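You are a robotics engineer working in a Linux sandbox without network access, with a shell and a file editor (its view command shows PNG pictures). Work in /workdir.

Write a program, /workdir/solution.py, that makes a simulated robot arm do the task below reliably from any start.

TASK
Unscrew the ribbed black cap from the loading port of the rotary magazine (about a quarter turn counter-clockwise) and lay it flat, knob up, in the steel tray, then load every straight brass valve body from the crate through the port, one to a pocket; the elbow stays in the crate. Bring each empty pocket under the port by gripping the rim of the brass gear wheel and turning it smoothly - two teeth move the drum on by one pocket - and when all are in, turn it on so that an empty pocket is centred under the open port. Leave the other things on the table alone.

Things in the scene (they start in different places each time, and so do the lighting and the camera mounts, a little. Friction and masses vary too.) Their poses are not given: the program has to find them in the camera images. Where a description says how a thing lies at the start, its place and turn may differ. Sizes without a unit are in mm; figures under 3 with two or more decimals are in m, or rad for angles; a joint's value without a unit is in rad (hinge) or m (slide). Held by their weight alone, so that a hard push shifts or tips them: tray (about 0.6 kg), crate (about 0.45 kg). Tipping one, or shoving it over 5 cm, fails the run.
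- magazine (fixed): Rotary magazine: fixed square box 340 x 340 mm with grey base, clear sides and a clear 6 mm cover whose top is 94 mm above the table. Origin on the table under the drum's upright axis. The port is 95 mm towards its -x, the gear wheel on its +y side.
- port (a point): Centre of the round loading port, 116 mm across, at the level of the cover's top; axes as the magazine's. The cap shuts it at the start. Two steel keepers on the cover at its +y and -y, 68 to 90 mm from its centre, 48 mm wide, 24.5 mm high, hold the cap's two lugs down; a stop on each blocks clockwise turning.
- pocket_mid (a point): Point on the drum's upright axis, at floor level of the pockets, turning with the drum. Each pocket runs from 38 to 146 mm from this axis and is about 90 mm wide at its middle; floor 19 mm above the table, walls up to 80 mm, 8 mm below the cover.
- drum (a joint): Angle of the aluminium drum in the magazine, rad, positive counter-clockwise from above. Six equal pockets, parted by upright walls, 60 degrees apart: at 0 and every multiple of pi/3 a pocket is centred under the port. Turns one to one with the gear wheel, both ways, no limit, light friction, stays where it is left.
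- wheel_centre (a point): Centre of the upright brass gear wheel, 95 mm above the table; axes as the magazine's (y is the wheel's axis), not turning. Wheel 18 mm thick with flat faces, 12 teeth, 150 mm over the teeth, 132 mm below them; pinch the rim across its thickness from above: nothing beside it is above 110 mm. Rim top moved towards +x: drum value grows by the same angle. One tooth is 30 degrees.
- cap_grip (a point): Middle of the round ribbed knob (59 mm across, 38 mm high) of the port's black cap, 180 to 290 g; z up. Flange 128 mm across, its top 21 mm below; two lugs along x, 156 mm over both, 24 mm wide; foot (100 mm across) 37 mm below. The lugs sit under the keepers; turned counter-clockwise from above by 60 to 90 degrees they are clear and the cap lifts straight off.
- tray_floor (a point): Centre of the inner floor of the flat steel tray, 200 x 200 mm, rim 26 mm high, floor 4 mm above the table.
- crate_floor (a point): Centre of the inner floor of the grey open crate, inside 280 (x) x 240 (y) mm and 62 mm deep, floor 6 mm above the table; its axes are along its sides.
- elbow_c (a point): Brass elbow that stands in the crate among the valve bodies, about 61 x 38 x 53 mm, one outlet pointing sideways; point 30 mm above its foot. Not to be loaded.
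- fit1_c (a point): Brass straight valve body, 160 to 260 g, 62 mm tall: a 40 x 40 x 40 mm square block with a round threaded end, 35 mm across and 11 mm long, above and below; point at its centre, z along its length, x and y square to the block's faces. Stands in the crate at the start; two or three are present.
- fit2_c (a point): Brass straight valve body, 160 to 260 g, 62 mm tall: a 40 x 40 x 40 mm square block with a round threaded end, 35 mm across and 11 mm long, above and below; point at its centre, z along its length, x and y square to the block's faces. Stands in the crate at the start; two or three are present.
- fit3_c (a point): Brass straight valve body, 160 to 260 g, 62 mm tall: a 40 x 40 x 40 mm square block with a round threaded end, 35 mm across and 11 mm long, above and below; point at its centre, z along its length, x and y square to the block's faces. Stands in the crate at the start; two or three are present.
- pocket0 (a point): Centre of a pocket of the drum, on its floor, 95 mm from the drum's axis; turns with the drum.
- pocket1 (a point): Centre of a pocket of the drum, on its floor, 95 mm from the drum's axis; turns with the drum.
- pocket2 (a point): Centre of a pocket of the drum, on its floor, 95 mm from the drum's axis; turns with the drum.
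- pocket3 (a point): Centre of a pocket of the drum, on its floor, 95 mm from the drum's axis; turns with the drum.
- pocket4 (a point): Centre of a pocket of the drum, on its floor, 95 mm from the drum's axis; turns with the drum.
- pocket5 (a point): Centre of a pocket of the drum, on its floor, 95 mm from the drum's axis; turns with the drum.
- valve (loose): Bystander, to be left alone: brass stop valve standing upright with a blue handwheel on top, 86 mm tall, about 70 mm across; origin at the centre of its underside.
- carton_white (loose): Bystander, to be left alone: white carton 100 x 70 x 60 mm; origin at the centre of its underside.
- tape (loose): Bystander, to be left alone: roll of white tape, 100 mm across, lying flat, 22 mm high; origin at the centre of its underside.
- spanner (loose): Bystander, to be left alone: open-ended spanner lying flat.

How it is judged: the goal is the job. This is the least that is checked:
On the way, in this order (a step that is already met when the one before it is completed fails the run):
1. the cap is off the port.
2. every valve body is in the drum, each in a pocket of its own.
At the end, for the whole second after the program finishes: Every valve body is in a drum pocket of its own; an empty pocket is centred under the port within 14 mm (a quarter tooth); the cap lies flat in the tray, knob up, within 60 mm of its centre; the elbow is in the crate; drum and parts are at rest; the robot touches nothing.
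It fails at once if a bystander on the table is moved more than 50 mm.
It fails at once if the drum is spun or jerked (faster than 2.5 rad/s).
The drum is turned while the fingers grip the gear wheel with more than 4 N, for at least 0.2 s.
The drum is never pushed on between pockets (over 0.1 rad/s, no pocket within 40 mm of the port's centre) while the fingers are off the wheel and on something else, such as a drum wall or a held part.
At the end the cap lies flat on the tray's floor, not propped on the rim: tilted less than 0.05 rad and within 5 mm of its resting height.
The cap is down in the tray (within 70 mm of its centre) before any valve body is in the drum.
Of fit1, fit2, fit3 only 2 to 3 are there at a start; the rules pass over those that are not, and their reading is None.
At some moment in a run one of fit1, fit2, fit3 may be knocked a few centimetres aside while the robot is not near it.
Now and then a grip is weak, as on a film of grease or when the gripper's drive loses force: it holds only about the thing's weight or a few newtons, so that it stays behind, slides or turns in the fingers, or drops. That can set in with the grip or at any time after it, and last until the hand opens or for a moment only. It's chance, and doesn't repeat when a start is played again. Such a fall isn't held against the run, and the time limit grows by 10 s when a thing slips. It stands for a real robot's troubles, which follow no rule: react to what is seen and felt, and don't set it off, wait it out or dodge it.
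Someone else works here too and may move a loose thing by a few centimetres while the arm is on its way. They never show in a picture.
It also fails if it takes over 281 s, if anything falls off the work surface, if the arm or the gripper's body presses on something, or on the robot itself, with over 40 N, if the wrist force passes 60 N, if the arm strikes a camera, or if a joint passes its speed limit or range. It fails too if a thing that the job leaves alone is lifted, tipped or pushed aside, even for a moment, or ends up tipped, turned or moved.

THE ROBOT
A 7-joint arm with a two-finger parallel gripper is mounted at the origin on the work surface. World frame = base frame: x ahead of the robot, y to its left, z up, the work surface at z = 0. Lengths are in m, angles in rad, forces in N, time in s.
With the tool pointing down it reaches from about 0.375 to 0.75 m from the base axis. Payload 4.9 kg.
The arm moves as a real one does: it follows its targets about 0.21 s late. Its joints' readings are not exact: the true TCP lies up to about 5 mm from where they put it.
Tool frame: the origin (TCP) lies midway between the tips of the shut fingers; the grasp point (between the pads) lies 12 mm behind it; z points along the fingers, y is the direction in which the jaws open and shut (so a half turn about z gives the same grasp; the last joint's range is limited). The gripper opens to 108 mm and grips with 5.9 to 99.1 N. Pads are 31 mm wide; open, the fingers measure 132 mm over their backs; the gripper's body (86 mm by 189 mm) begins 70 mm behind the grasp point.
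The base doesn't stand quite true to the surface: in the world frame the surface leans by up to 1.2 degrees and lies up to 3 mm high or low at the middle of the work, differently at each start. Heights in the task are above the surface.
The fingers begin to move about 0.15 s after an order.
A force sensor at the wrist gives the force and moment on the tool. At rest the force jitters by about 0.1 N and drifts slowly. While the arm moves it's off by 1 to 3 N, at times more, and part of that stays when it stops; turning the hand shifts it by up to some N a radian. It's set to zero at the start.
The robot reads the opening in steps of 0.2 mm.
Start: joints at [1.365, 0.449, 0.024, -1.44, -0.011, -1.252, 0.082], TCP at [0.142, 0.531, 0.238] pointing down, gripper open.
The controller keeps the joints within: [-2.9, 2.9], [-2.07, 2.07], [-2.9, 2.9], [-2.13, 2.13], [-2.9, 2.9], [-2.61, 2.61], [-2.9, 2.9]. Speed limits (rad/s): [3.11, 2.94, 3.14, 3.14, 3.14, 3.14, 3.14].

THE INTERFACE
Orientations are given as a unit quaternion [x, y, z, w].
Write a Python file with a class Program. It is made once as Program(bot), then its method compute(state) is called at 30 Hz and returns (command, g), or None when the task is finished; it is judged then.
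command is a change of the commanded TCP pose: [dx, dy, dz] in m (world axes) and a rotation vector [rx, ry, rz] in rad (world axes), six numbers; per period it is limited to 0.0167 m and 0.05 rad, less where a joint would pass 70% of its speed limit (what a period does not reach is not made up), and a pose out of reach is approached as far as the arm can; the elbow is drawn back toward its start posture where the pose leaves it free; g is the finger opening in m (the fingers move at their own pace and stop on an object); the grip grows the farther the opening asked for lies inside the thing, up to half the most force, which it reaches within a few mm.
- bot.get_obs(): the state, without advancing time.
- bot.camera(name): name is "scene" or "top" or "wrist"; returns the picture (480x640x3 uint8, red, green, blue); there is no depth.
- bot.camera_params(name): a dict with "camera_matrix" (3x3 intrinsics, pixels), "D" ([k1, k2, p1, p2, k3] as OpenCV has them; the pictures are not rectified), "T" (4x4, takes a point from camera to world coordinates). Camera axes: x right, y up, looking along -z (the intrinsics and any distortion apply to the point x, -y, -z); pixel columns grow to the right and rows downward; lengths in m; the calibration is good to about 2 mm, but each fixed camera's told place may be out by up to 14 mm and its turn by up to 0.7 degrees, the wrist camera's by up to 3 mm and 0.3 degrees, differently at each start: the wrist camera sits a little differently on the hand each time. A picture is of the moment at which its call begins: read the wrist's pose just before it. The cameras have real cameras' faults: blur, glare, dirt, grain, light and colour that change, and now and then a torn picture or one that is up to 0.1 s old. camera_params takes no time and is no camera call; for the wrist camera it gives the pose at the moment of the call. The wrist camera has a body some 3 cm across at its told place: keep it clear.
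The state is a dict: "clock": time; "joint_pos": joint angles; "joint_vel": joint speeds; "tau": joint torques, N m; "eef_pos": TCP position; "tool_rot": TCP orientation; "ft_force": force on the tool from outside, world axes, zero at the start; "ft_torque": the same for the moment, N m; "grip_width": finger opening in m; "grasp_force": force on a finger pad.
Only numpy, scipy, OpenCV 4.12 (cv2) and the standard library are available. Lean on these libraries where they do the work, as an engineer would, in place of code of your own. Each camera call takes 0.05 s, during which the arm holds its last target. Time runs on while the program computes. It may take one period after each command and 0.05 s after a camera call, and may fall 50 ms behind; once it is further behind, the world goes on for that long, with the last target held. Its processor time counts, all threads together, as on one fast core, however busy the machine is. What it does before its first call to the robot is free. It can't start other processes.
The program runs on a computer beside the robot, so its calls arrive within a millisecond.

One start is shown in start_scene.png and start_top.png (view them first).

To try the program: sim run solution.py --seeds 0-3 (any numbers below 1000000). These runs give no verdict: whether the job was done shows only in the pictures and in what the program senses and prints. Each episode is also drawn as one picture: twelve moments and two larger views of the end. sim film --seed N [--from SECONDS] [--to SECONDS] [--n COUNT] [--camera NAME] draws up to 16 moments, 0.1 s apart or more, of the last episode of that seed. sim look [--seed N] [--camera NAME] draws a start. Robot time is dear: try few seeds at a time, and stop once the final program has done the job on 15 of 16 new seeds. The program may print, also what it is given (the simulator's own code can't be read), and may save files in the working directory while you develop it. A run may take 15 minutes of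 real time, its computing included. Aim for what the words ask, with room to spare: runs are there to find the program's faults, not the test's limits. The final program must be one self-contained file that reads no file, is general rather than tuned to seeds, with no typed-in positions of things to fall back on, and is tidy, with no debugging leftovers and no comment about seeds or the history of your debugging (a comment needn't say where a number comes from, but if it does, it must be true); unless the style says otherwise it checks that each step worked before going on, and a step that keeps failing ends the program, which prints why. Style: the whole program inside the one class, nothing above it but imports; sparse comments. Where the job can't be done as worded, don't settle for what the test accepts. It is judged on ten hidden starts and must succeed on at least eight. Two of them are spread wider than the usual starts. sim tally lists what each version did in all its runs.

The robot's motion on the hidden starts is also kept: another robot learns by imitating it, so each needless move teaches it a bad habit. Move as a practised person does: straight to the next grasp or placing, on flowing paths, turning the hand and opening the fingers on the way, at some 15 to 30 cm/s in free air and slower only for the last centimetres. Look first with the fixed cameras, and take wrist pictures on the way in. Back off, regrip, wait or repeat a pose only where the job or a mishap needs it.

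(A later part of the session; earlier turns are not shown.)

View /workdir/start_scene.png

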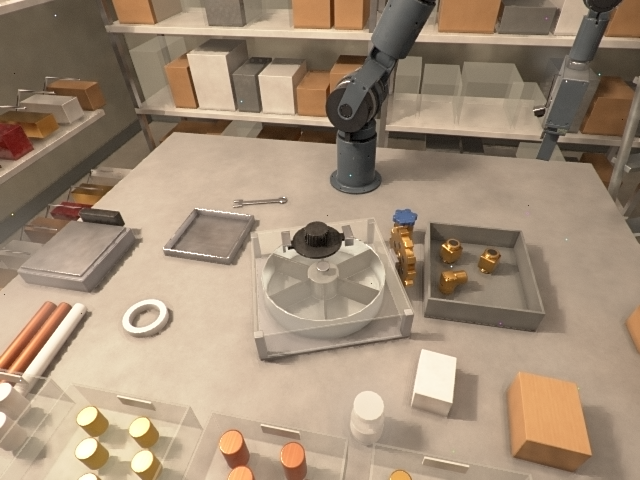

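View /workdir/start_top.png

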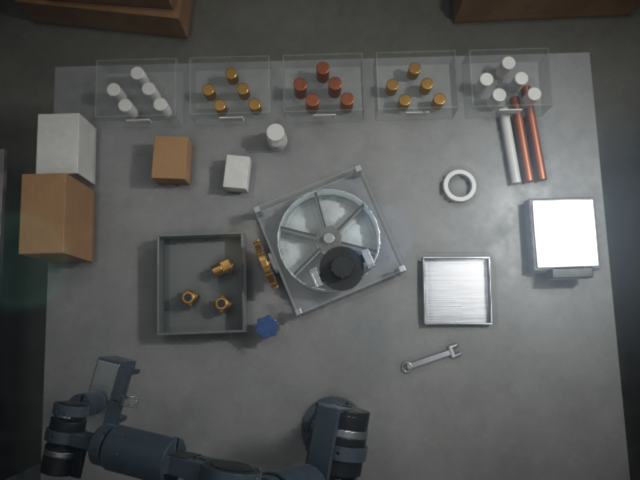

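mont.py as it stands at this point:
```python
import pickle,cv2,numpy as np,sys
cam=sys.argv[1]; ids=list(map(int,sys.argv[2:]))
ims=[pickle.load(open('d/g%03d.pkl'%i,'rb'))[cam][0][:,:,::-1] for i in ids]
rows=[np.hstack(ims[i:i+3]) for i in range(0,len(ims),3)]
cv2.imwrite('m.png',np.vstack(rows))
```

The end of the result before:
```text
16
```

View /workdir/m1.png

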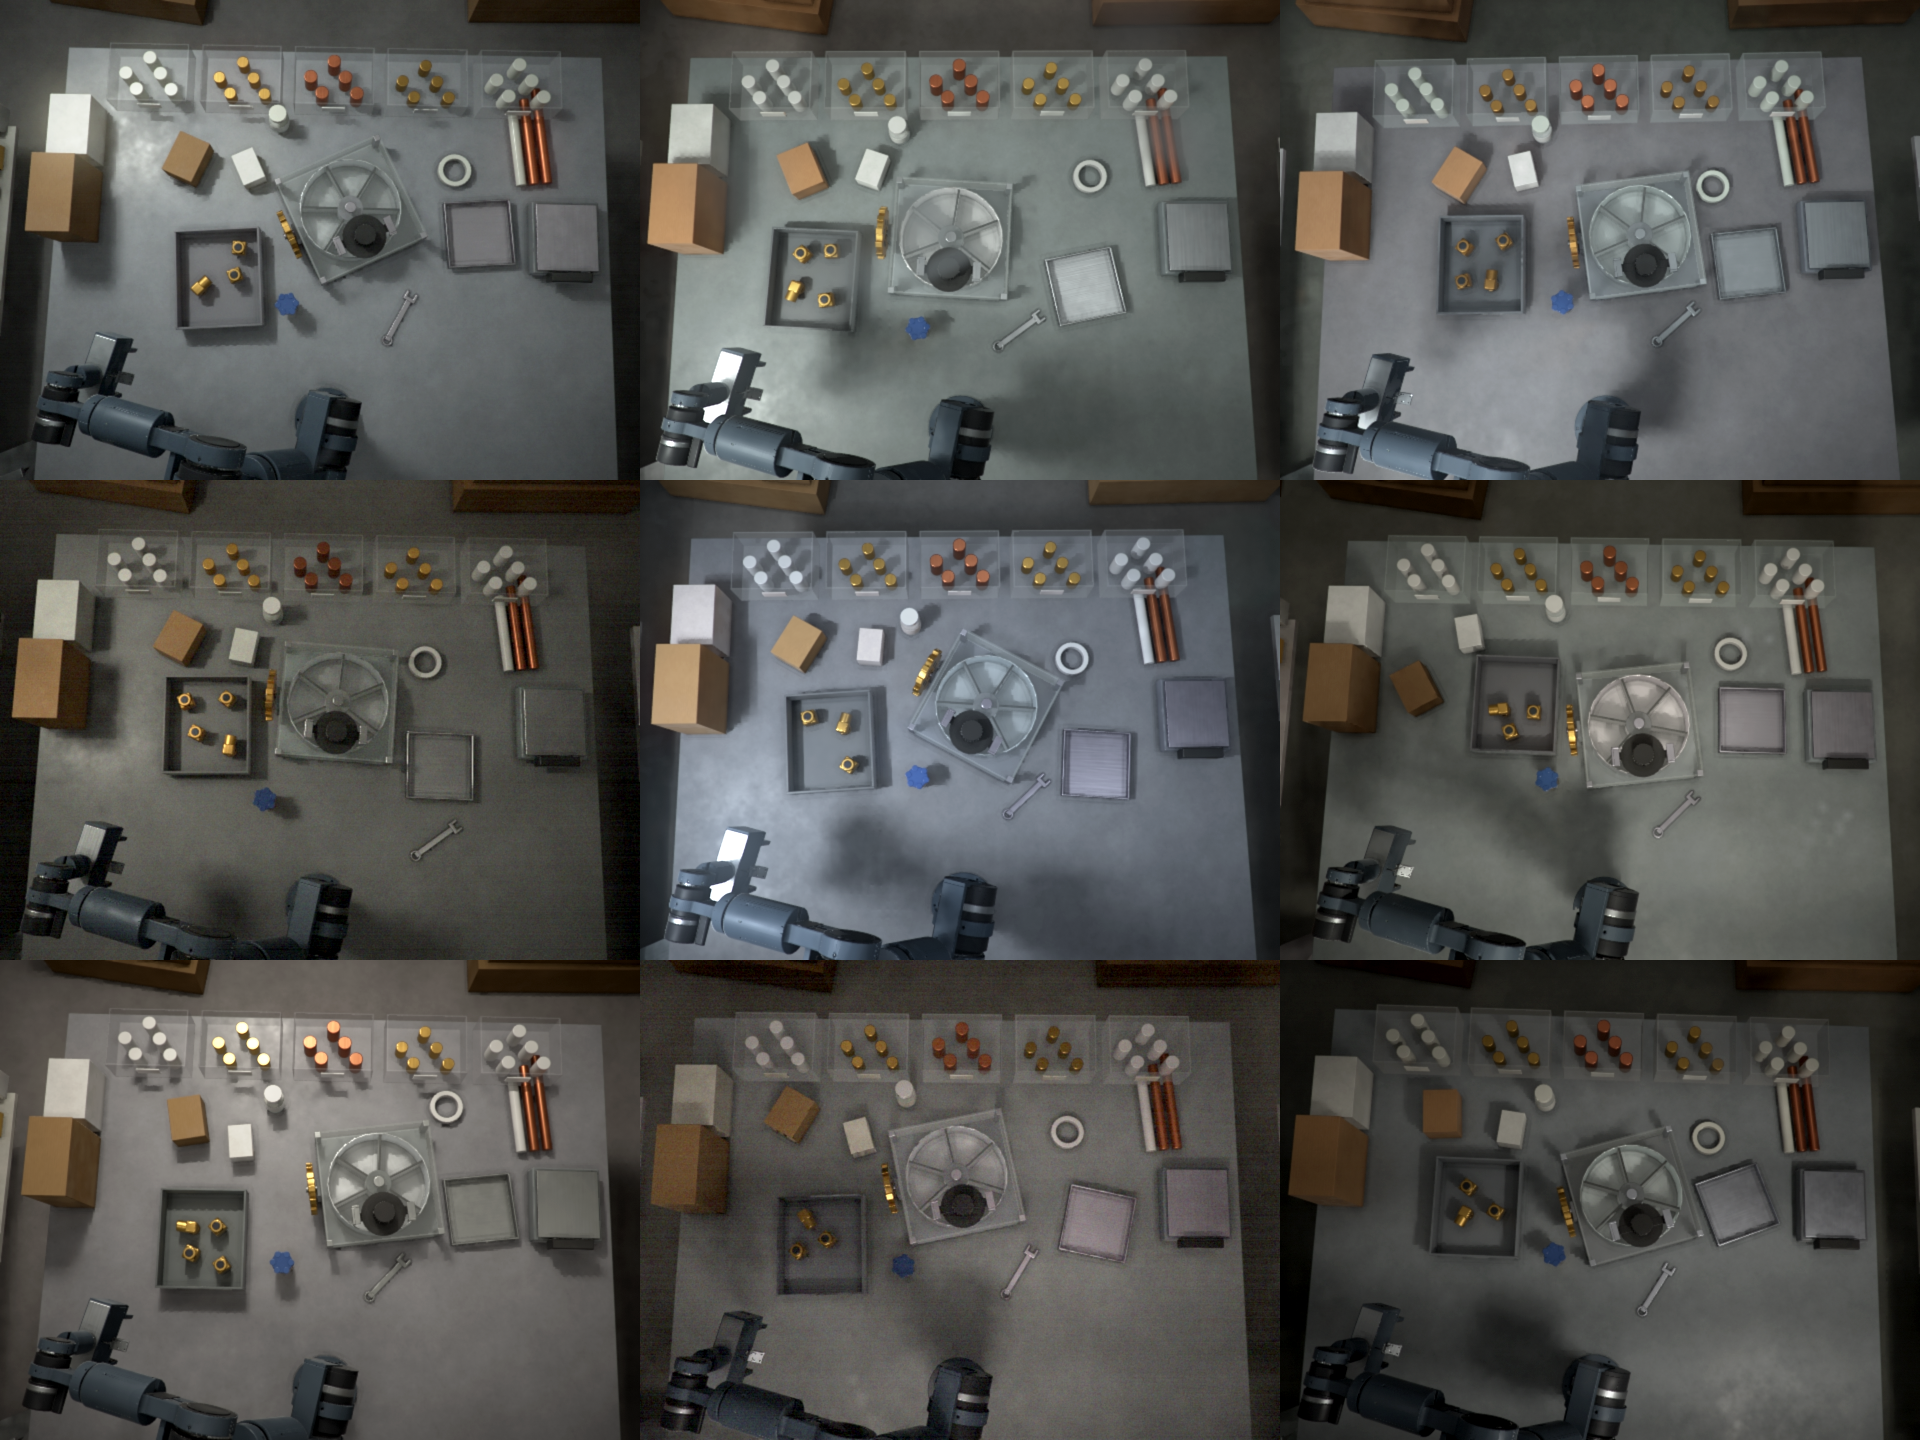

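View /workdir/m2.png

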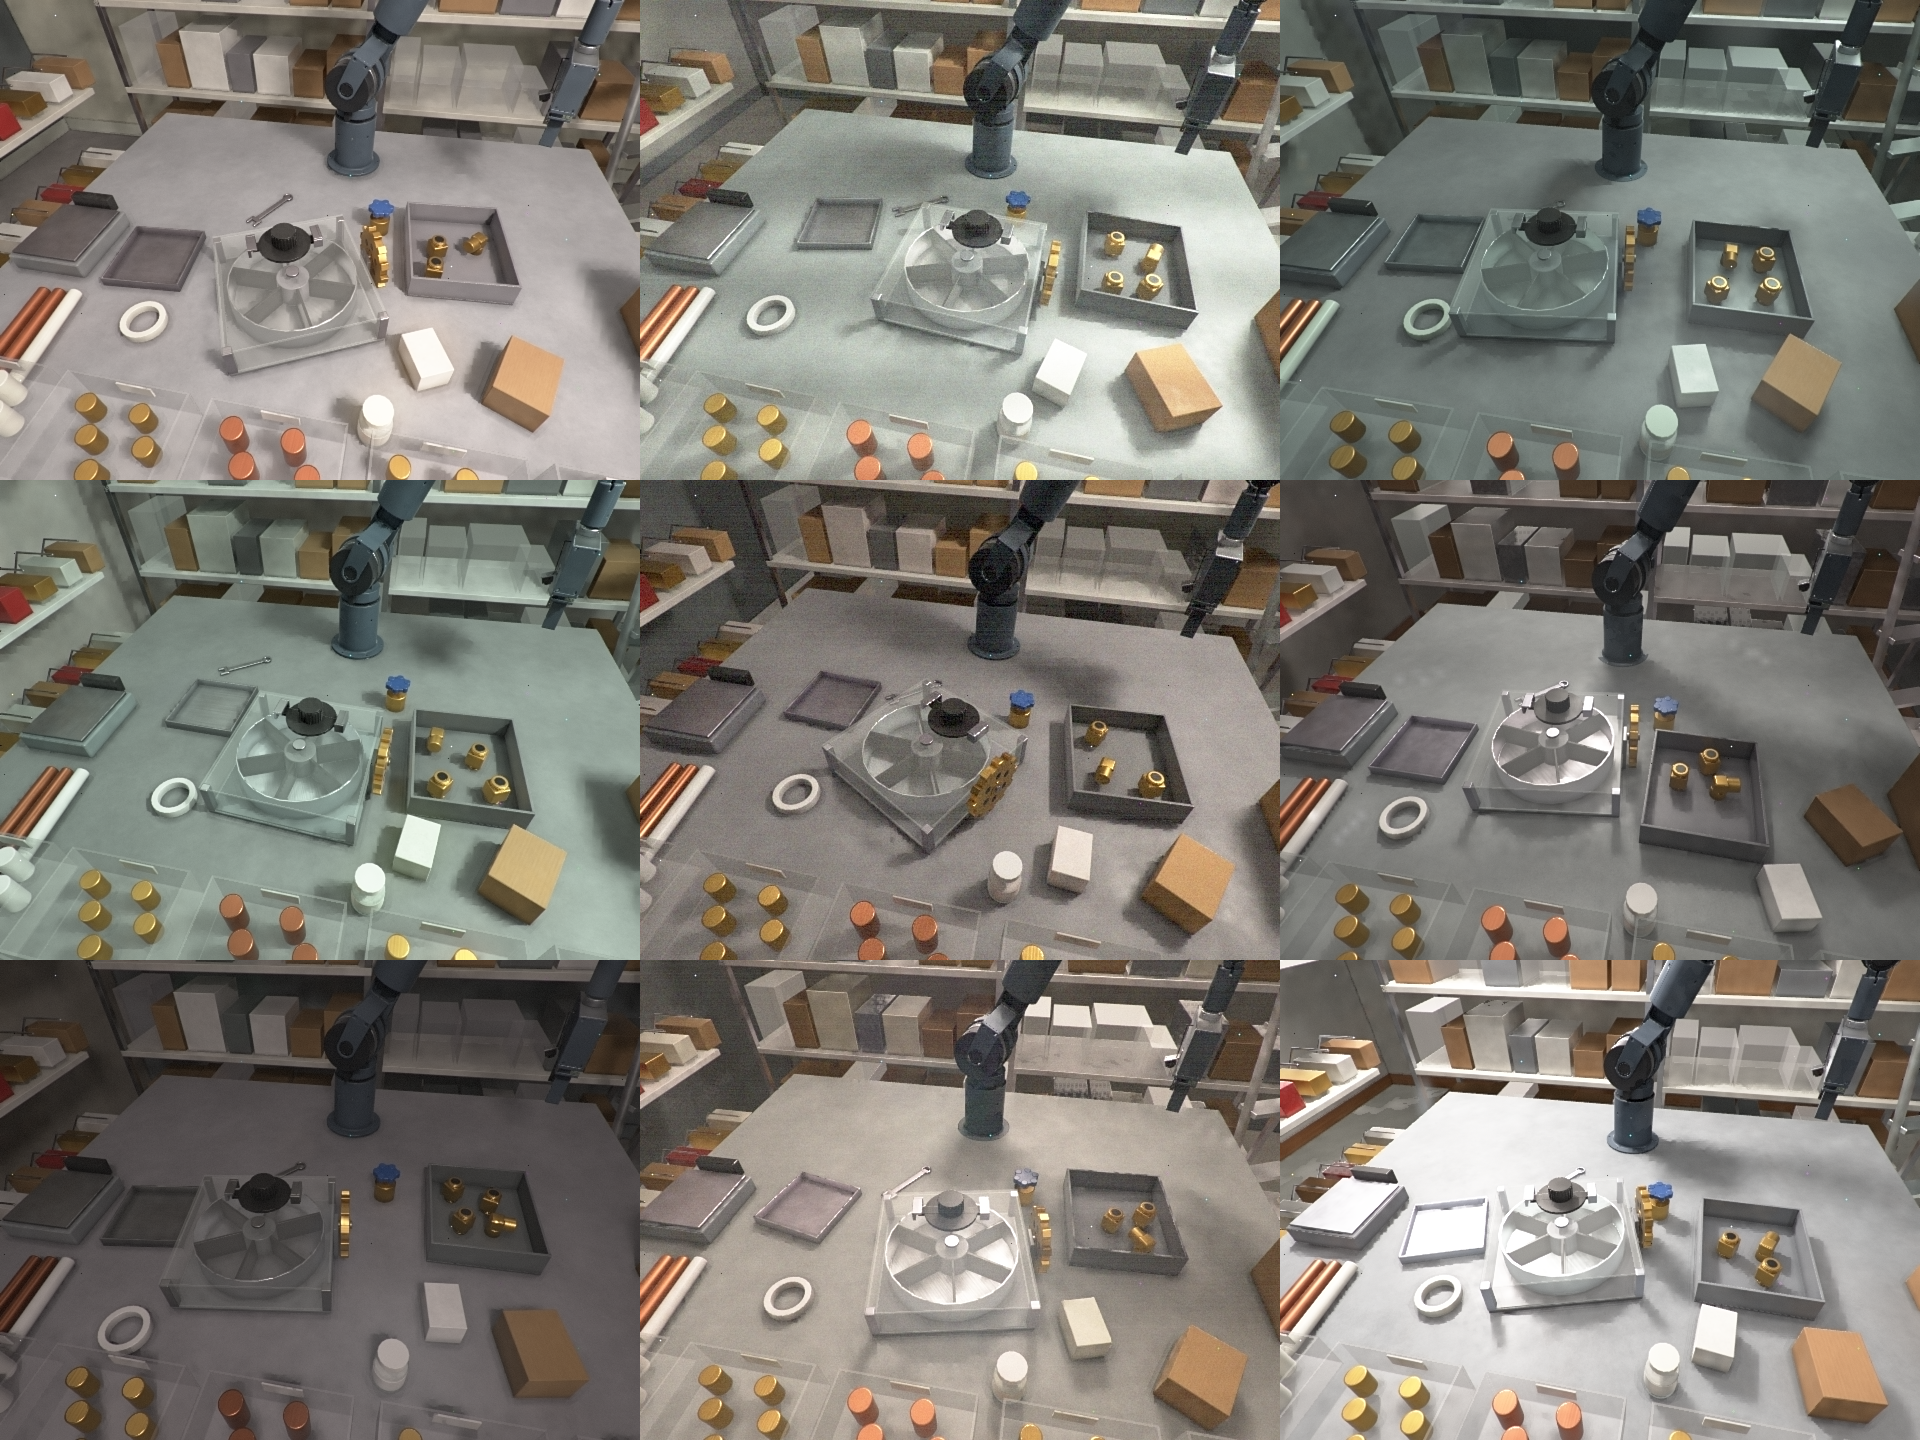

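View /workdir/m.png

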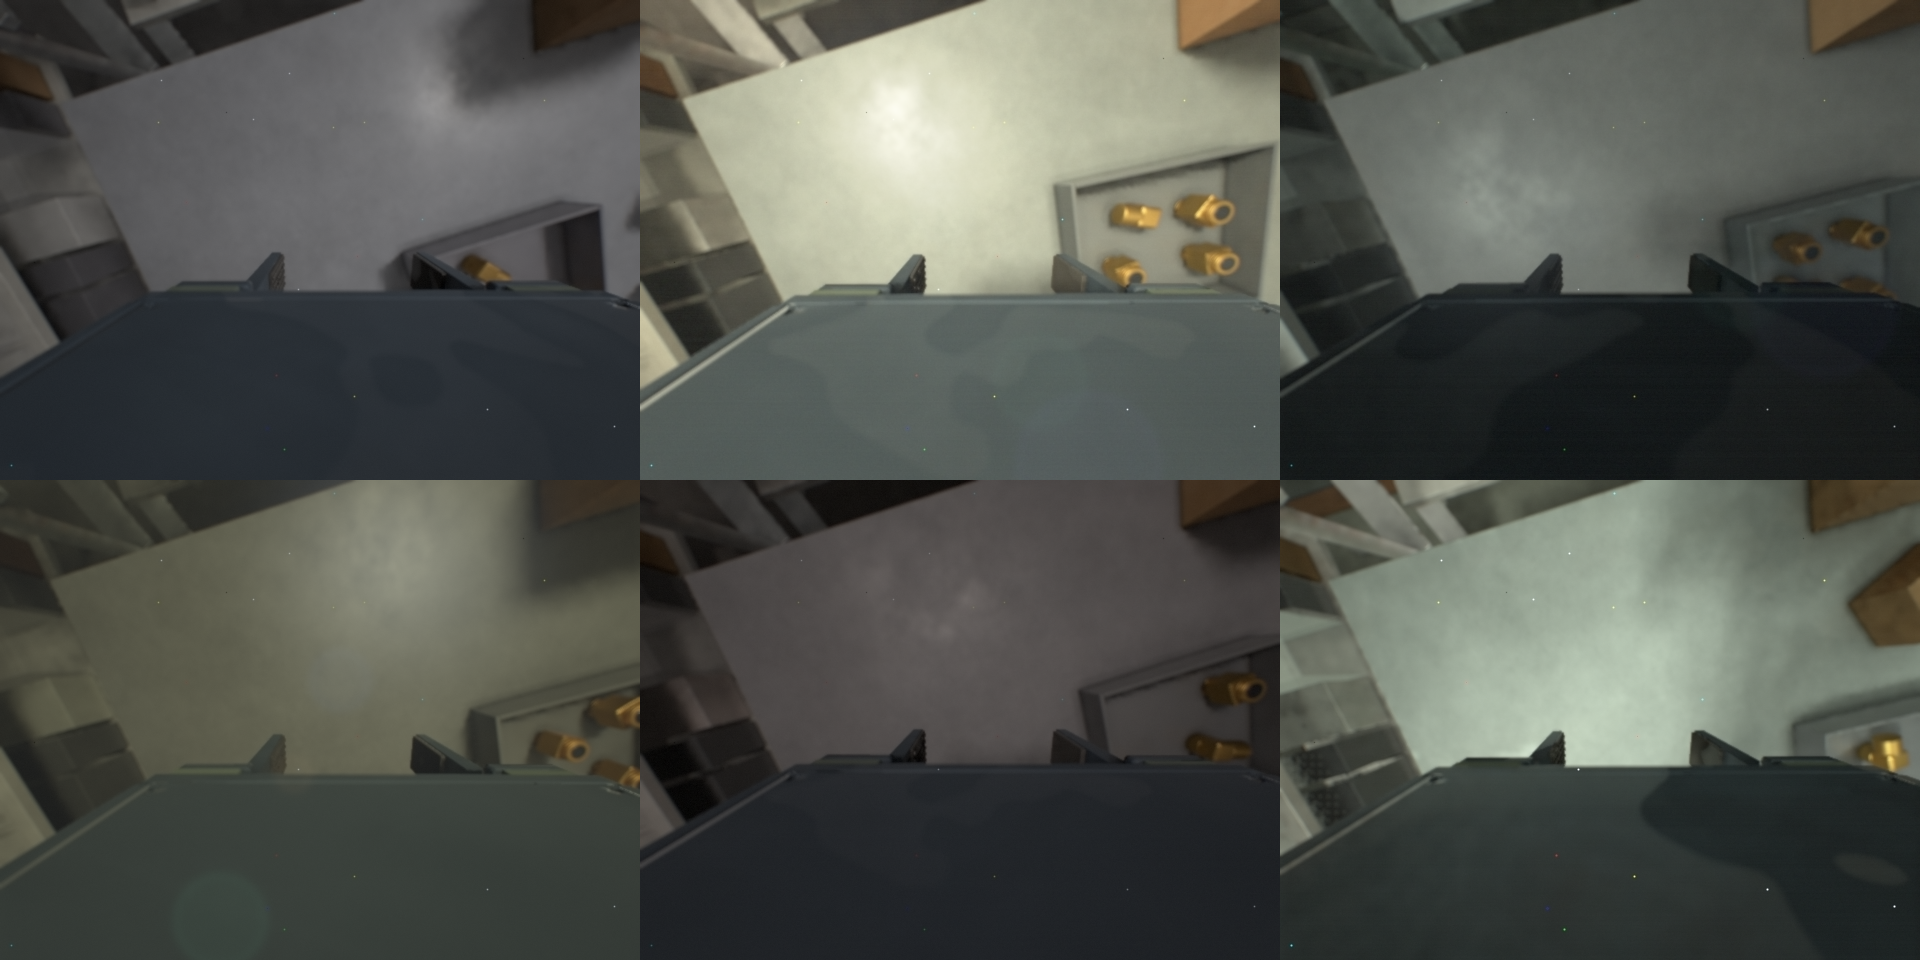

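```bash
cd /workdir; cat > z.py <<'E'
import pickle,cv2,numpy as np,sys
L=lambda i:pickle.load(open('d/g%03d.pkl'%i,'rb'))
rows=[]
for i in (1,4,8):
    d=L(i)
    a=np.median(d['top'],0).astype(np.uint8)[130:350,110:520,::-1]; b=np.median(d['scene'],0).astype(np.uint8)[170:390,130:570,::-1]
    rows.append(cv2.resize(np.hstack([a,b]),None,fx=2.3,fy=2.3,interpolation=cv2.INTER_CUBIC))
cv2.imwrite('m.png',np.vstack(rows))
for i in range(0,20,4):
    d=L(i); print(d['top_p']['T'][:3,3],d['scene_p']['T'][:3,3],d['wrist_p']['T'][:3,3],d['top_p']['D'],d['wrist_p']['camera_matrix'][0],d['top_p']['camera_matrix'][0], d['st']['joint_pos'])
from scipy.spatial.transform import Rotation as R
for i in range(3):
    d=L(i);Rt=R.from_quat(d['st']['tool_rot']).as_matrix();T=d['wrist_p']['T']
    print(Rt.T@(T[:3,3]-d['st']['eef_pos']));print(Rt.T@T[:3,:3])
print(Rt)
E
python3 z.py; python3 mont.py top 9 10 11 12 13 14 15 16 17; cp m.png m1.png; python3 z.py >/dev/null
```

View /workdir/m.png

View /workdir/m1.png

```text
[0.23872811 0.00599848 1.85167486] [1.16471689 0.13610559 0.7590514 ] [0.13857915 0.60128271 0.42811642] [0. 0. 0. 0. 0.] [231.52289951   0.         321.1369028 ] [612.06666667   0.         318.96666667] [ 1.36518615  0.44993784  0.02433895 -1.4405665  -0.01105261 -1.25232204
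  0.08160141]
[ 0.2598143  -0.00245612  1.83482008] [1.17152241 0.1214204  0.75131797] [0.13856892 0.60129114 0.42811108] [0. 0. 0. 0. 0.] [231.52289951   0.         321.1369028 ] [612.06666667   0.         318.96666667] [ 1.36520225  0.4499402   0.02435033 -1.44057134 -0.01105035 -1.25232091
  0.08159462]
[0.29383094 0.0249674  1.84958573] [1.20400785 0.14667276 0.71795567] [0.1385495  0.60120392 0.42850142] [0. 0. 0. 0. 0.] [231.52289951   0.         321.1369028 ] [612.06666667   0.         318.96666667] [ 1.36520659  0.44931891  0.02434537 -1.44056677 -0.01104848 -1.25232188
  0.081602  ]
[0.24039763 0.04246807 1.83719421] [1.15614922 0.16111569 0.76423463] [0.13857808 0.60129785 0.42865526] [0. 0. 0. 0. 0.] [231.52289951   0.         321.1369028 ] [612.06666667   0.         318.96666667] [ 1.36519294  0.44932083  0.02433914 -1.44024579 -0.01105246 -1.25232813
  0.08160613]
[0.25989768 0.00970299 1.85596786] [1.18998687 0.15059745 0.728487  ] [0.13857045 0.60129875 0.42865096] [0. 0. 0. 0. 0.] [231.52289951   0.         321.1369028 ] [612.06666667   0.         318.96666667] [ 1.36520451  0.44932275  0.02434967 -1.44024814 -0.01105081 -1.25232676
  0.08160146]
[ 0.06668021 -0.02174761 -0.19021387]
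[[ 4.26086061e-04  9.76121690e-01  2.17223998e-01]
 [ 9.99999889e-01 -3.72682010e-04 -2.86814633e-04]
 [-1.99010508e-04  2.17224096e-01 -9.76121741e-01]]
[ 0.06667997 -0.02175071 -0.19021449]
[[ 4.26751314e-04  9.76122302e-01  2.17221247e-01]
 [ 9.99999890e-01 -3.73878561e-04 -2.84502856e-04]
 [-1.96495216e-04  2.17221344e-01 -9.76122353e-01]]
[ 0.06667713 -0.02174729 -0.19022383]
[[ 4.22831522e-04  9.76125381e-01  2.17207415e-01]
 [ 9.99999892e-01 -3.70469708e-04 -2.81788682e-04]
 [-1.94592317e-04  2.17207511e-01 -9.76125432e-01]]
[[ 2.58799670e-01  9.65931002e-01 -1.72354219e-04]
 [ 9.65930891e-01 -2.58799723e-01 -4.65761358e-04]
 [-4.94498559e-04 -4.59433785e-05 -9.99999877e-01]]
```

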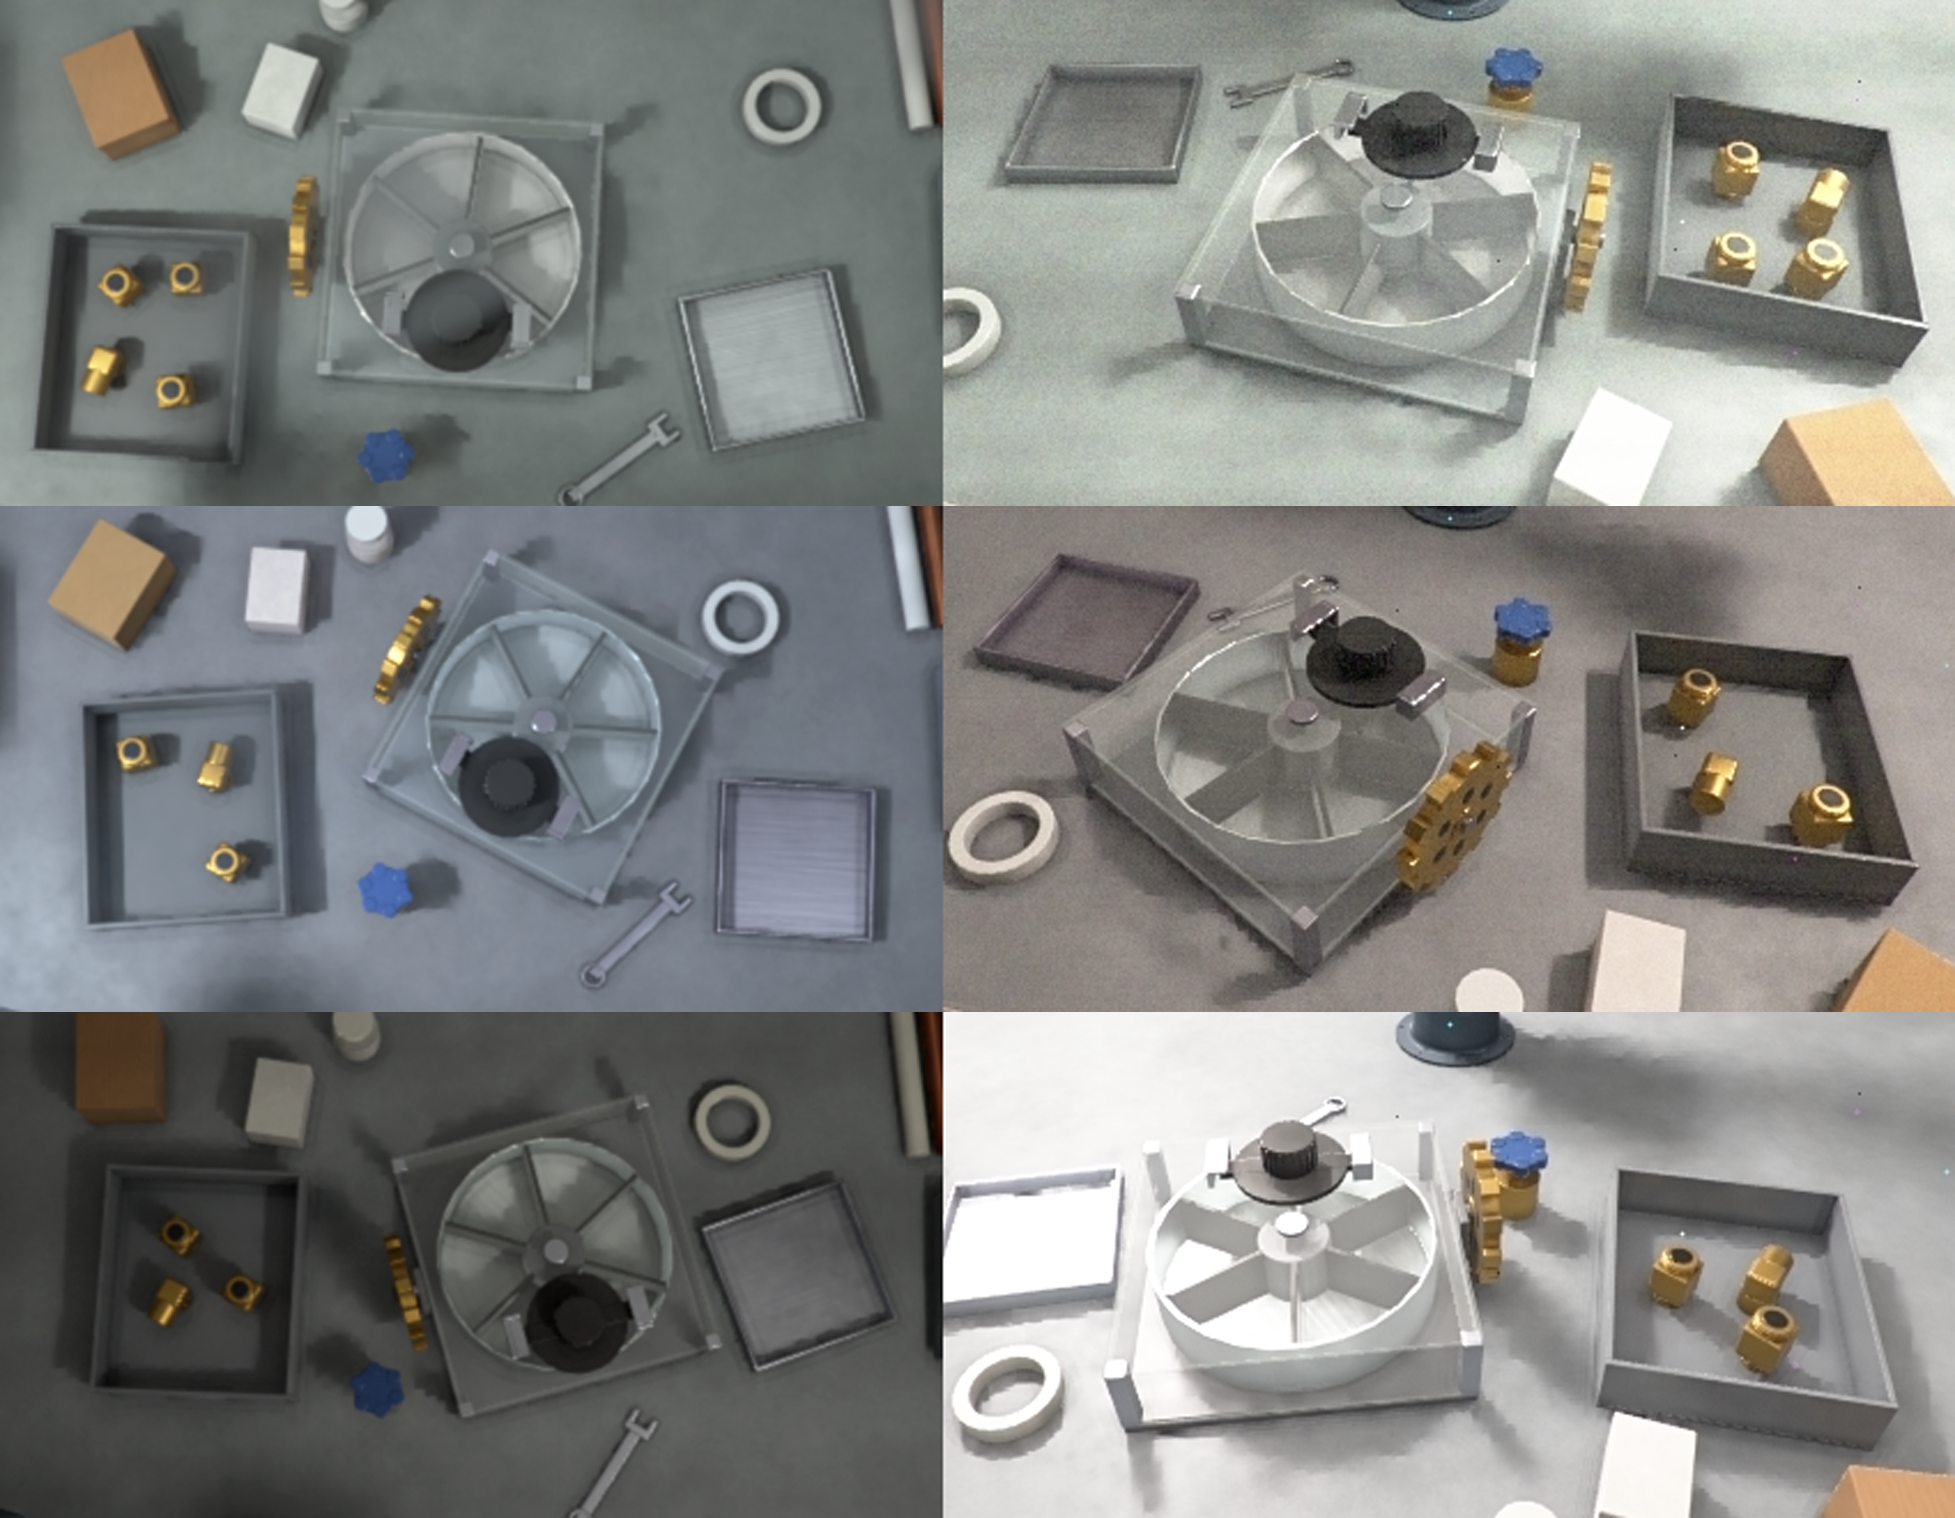

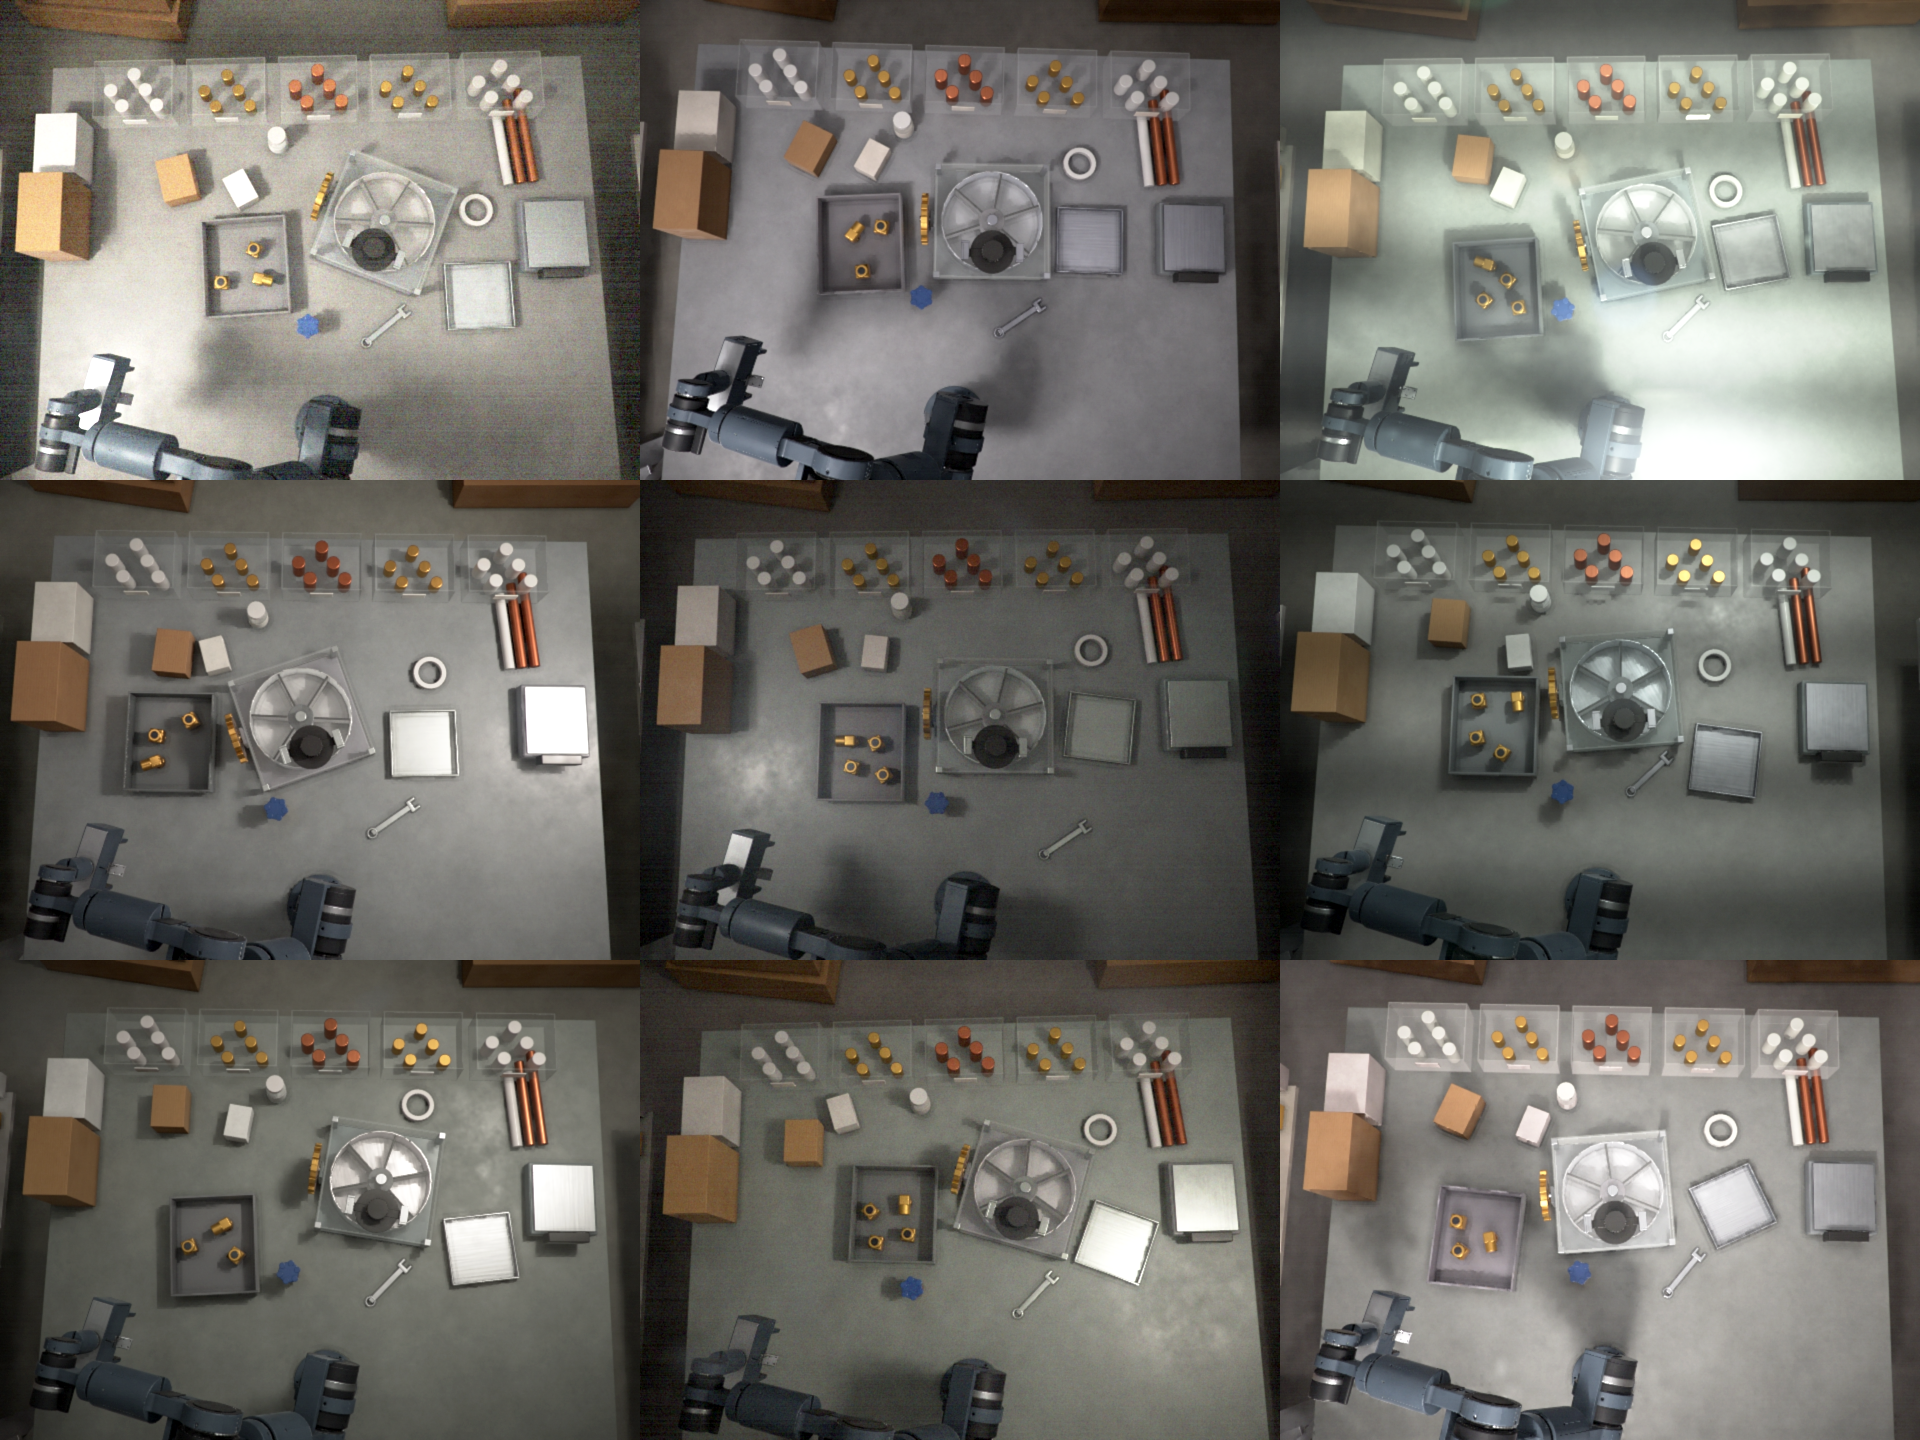

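```bash
cd /workdir; cat > p0.py <<'E'
import pickle,cv2,numpy as np,sys,time
L=lambda i:pickle.load(open('d/g%03d.pkl'%i,'rb'))
def proj(p,P):
    T=p['T'];K=p['camera_matrix'];c=(P-T[:3,3])@T[:3,:3]
    return np.stack([K[0,2]+K[0,0]*c[...,0]/-c[...,2],K[1,2]-K[1,1]*c[...,1]/-c[...,2]],-1)
def rect(im,p,c,half,res,z,yaw=0):
    a=np.arange(-half[0],half[0]+1e-9,res);b=np.arange(-half[1],half[1]+1e-9,res)
    X,Y=np.meshgrid(a,b);cs,sn=np.cos(yaw),np.sin(yaw)
    P=np.stack([c[0]+cs*X-sn*Y,c[1]+sn*X+cs*Y,X*0+z],-1)
    uv=proj(p,P).astype(np.float32)
    return cv2.remap(im,uv[...,0],uv[...,1],cv2.INTER_CUBIC,borderMode=cv2.BORDER_REPLICATE),P
def field(g):
    g=cv2.GaussianBlur(np.log(g+8),(0,0),.8)
    gx=cv2.Sobel(g,-1,1,0)/8;gy=cv2.Sobel(g,-1,0,1)/8
    m=gx*gx+gy*gy;m=m+9*np.median(m)+1e-4
    return np.dstack([(gx*gx-gy*gy)/m,2*gx*gy/m]).astype(np.float32)
def circ(r,c=(0,0),n=90):
    a=np.arange(n)*2*np.pi/n;N=np.c_[np.cos(a),np.sin(a)];return c+r*N,a
def box(hx,hy,n=30):
    t=np.linspace(-.95,.95,n);o=np.ones(n)
    return np.r_[np.c_[hx*o,hy*t],np.c_[-hx*o,hy*t],np.c_[hx*t,hy*o],np.c_[hx*t,-hy*o]],np.r_[o*0,o*0,o*np.pi/2,o*np.pi/2]
def search(F,P,model,angs,res,ok=None):
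    pts,a=model;n=int(np.linalg.norm(pts,axis=1).max()/res)+2;best=[]
    for y in angs:
        q=pts@np.array([[np.cos(y),np.sin(y)],[-np.sin(y),np.cos(y)]]);ij=np.round(q/res).astype(int)+n
        k=np.zeros((2*n+1,2*n+1,2),np.float32);np.add.at(k,(ij[:,1],ij[:,0]),np.c_[np.cos(2*(a+y)),np.sin(2*(a+y))]/len(a))
        s=sum(cv2.filter2D(F[...,c],-1,k[...,c],borderType=cv2.BORDER_CONSTANT) for c in (0,1))
        if ok is not None:s=s*ok
        i=np.unravel_index(s.argmax(),s.shape);best.append((s[i],*P[i][:2],y))
    return max(best)
if __name__=='__main__':
  out=[];acc=[]
  for i in range(20):
    d=L(i);im=np.median(d['top'],0).astype(np.float32);p=d['top_p'];g=im.mean(2);t=time.time()
    r,P=rect(g,p,(.5,0),(.45,.8),.003,.085);F=cv2.GaussianBlur(field(r),(0,0),1)
    rr=np.hypot(P[...,0],P[...,1]);ok=(rr>.3)&(rr<.8)
    m=search(F,P,circ(.148),[0],.003,ok)
    r2,P2=rect(g,p,m[1:3],(.25,.25),.003,.095);F2=cv2.GaussianBlur(field(r2),(0,0),1)
    mod=[np.concatenate(z) for z in zip(circ(.148),circ(.064,(-.095,0)),box(.168,.168))]
    m=search(F2,P2,mod,np.radians(np.arange(-180,180,2)),.003,np.linalg.norm(P2[...,:2]-m[1:3],axis=2)<.012)
    c=search(F,P,box(.143,.123),np.radians(np.arange(-90,90,3)),.003,ok&(np.linalg.norm(P[...,:2]-m[1:3],axis=2)>.27))
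    r,P=rect(g,p,(.5,0),(.45,.8),.003,.026);F=cv2.GaussianBlur(field(r),(0,0),1)
    tr=search(F,P,box(.102,.102),np.radians(np.arange(-45,45,3)),.003,ok&(np.linalg.norm(P[...,:2]-m[1:3],axis=2)>.25))
    print(i,np.round(m,3),np.round(c,3),np.round(tr,3),round(time.time()-t,2));out.append((m,c,tr))
    a,_=rect(im,p,m[1:3],(.25,.25),.001,.09,m[3]);acc.append(a/a.mean()*110)
  pickle.dump(out,open('coarse.pkl','wb'))
  cv2.imwrite('m.png',cv2.resize(np.hstack([np.mean(acc,0),acc[4]])[...,::-1],None,fx=2,fy=2))
E
python3 p0.py
```

View /workdir/m.png

```text
0 [ 0.464  0.616 -0.069  0.454] [0.865 0.401 0.307 0.052] [ 0.705  0.545 -0.485  0.052] 5.65
1 [ 0.529  0.553  0.024 -0.07 ] [ 0.768  0.44   0.424 -0.052] [ 0.627  0.419 -0.386  0.157] 5.6
2 [ 0.583  0.547 -0.087  0.105] [0.786 0.473 0.376 0.   ] [ 0.673  0.473 -0.419  0.052] 5.61
3 [ 0.452  0.607 -0.048 -0.07 ] [0.879 0.536 0.334 0.   ] [0.681 0.482 0.319 0.052] 4.72
4 [ 0.522  0.574 -0.075 -0.524] [0.718 0.47  0.376 0.052] [ 0.62   0.404 -0.395 -0.052] 4.7
5 [ 0.509  0.526 -0.09   0.105] [ 0.636  0.584  0.277 -0.052] [ 0.695  0.566 -0.431  0.   ] 4.42
6 [ 0.459  0.598 -0.144  0.14 ] [0.858 0.419 0.358 0.   ] [ 0.704  0.518 -0.449  0.157] 5.59
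7 [0.563 0.619 0.003 0.209] [0.693 0.413 0.394 0.052] [ 0.525  0.509 -0.419 -0.209] 5.62
8 [ 0.487  0.559 -0.099  0.314] [0.723 0.518 0.349 0.   ] [ 0.738  0.56  -0.416  0.367] 5.63
9 [ 0.521  0.61  -0.183 -0.419] [0.749 0.491 0.229 0.052] [ 0.607  0.392 -0.461  0.   ] 5.62
10 [ 0.55   0.577 -0.087  0.   ] [0.807 0.506 0.295 0.052] [ 0.732  0.539 -0.395  0.   ] 5.64
11 [ 0.447  0.544 -0.111  0.209] [0.508 0.386 0.328 0.052] [ 0.607  0.509 -0.425  0.157] 6.45
12 [0.538 0.55  0.072 0.349] [0.714 0.467 0.451 0.   ] [ 0.753  0.473 -0.278  0.   ] 4.87
13 [ 0.504  0.565 -0.081  0.   ] [0.774 0.464 0.307 0.   ] [0.566 0.413 0.301 0.   ] 5.51
14 [ 0.397  0.61  -0.042  0.105] [0.783 0.494 0.322 0.   ] [ 0.697  0.398 -0.359 -0.105] 4.75
15 [ 0.423  0.586 -0.144 -0.14 ] [0.856 0.386 0.343 0.052] [ 0.74   0.383 -0.437  0.157] 4.47
16 [ 0.421  0.574 -0.18  -0.314] [ 0.708  0.506  0.208 -0.052] [ 0.67   0.413 -0.443 -0.367] 4.39
17 [ 0.613  0.547 -0.003  0.105] [ 0.611  0.407  0.382 -0.052] [ 0.65   0.539 -0.368  0.471] 4.51
18 [ 0.504  0.598 -0.003  0.14 ] [ 0.823  0.455  0.379 -0.052] [ 0.619  0.545 -0.359  0.209] 4.91
19 [0.513 0.529 0.015 0.314] [0.669 0.425 0.415 0.052] [ 0.683  0.608 -0.293  0.052] 4.82
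[ WARN:0@105.815] global loadsave.cpp:1063 imwrite_ Unsupported depth image for selected encoder is fallbacked to CV_8U.
```

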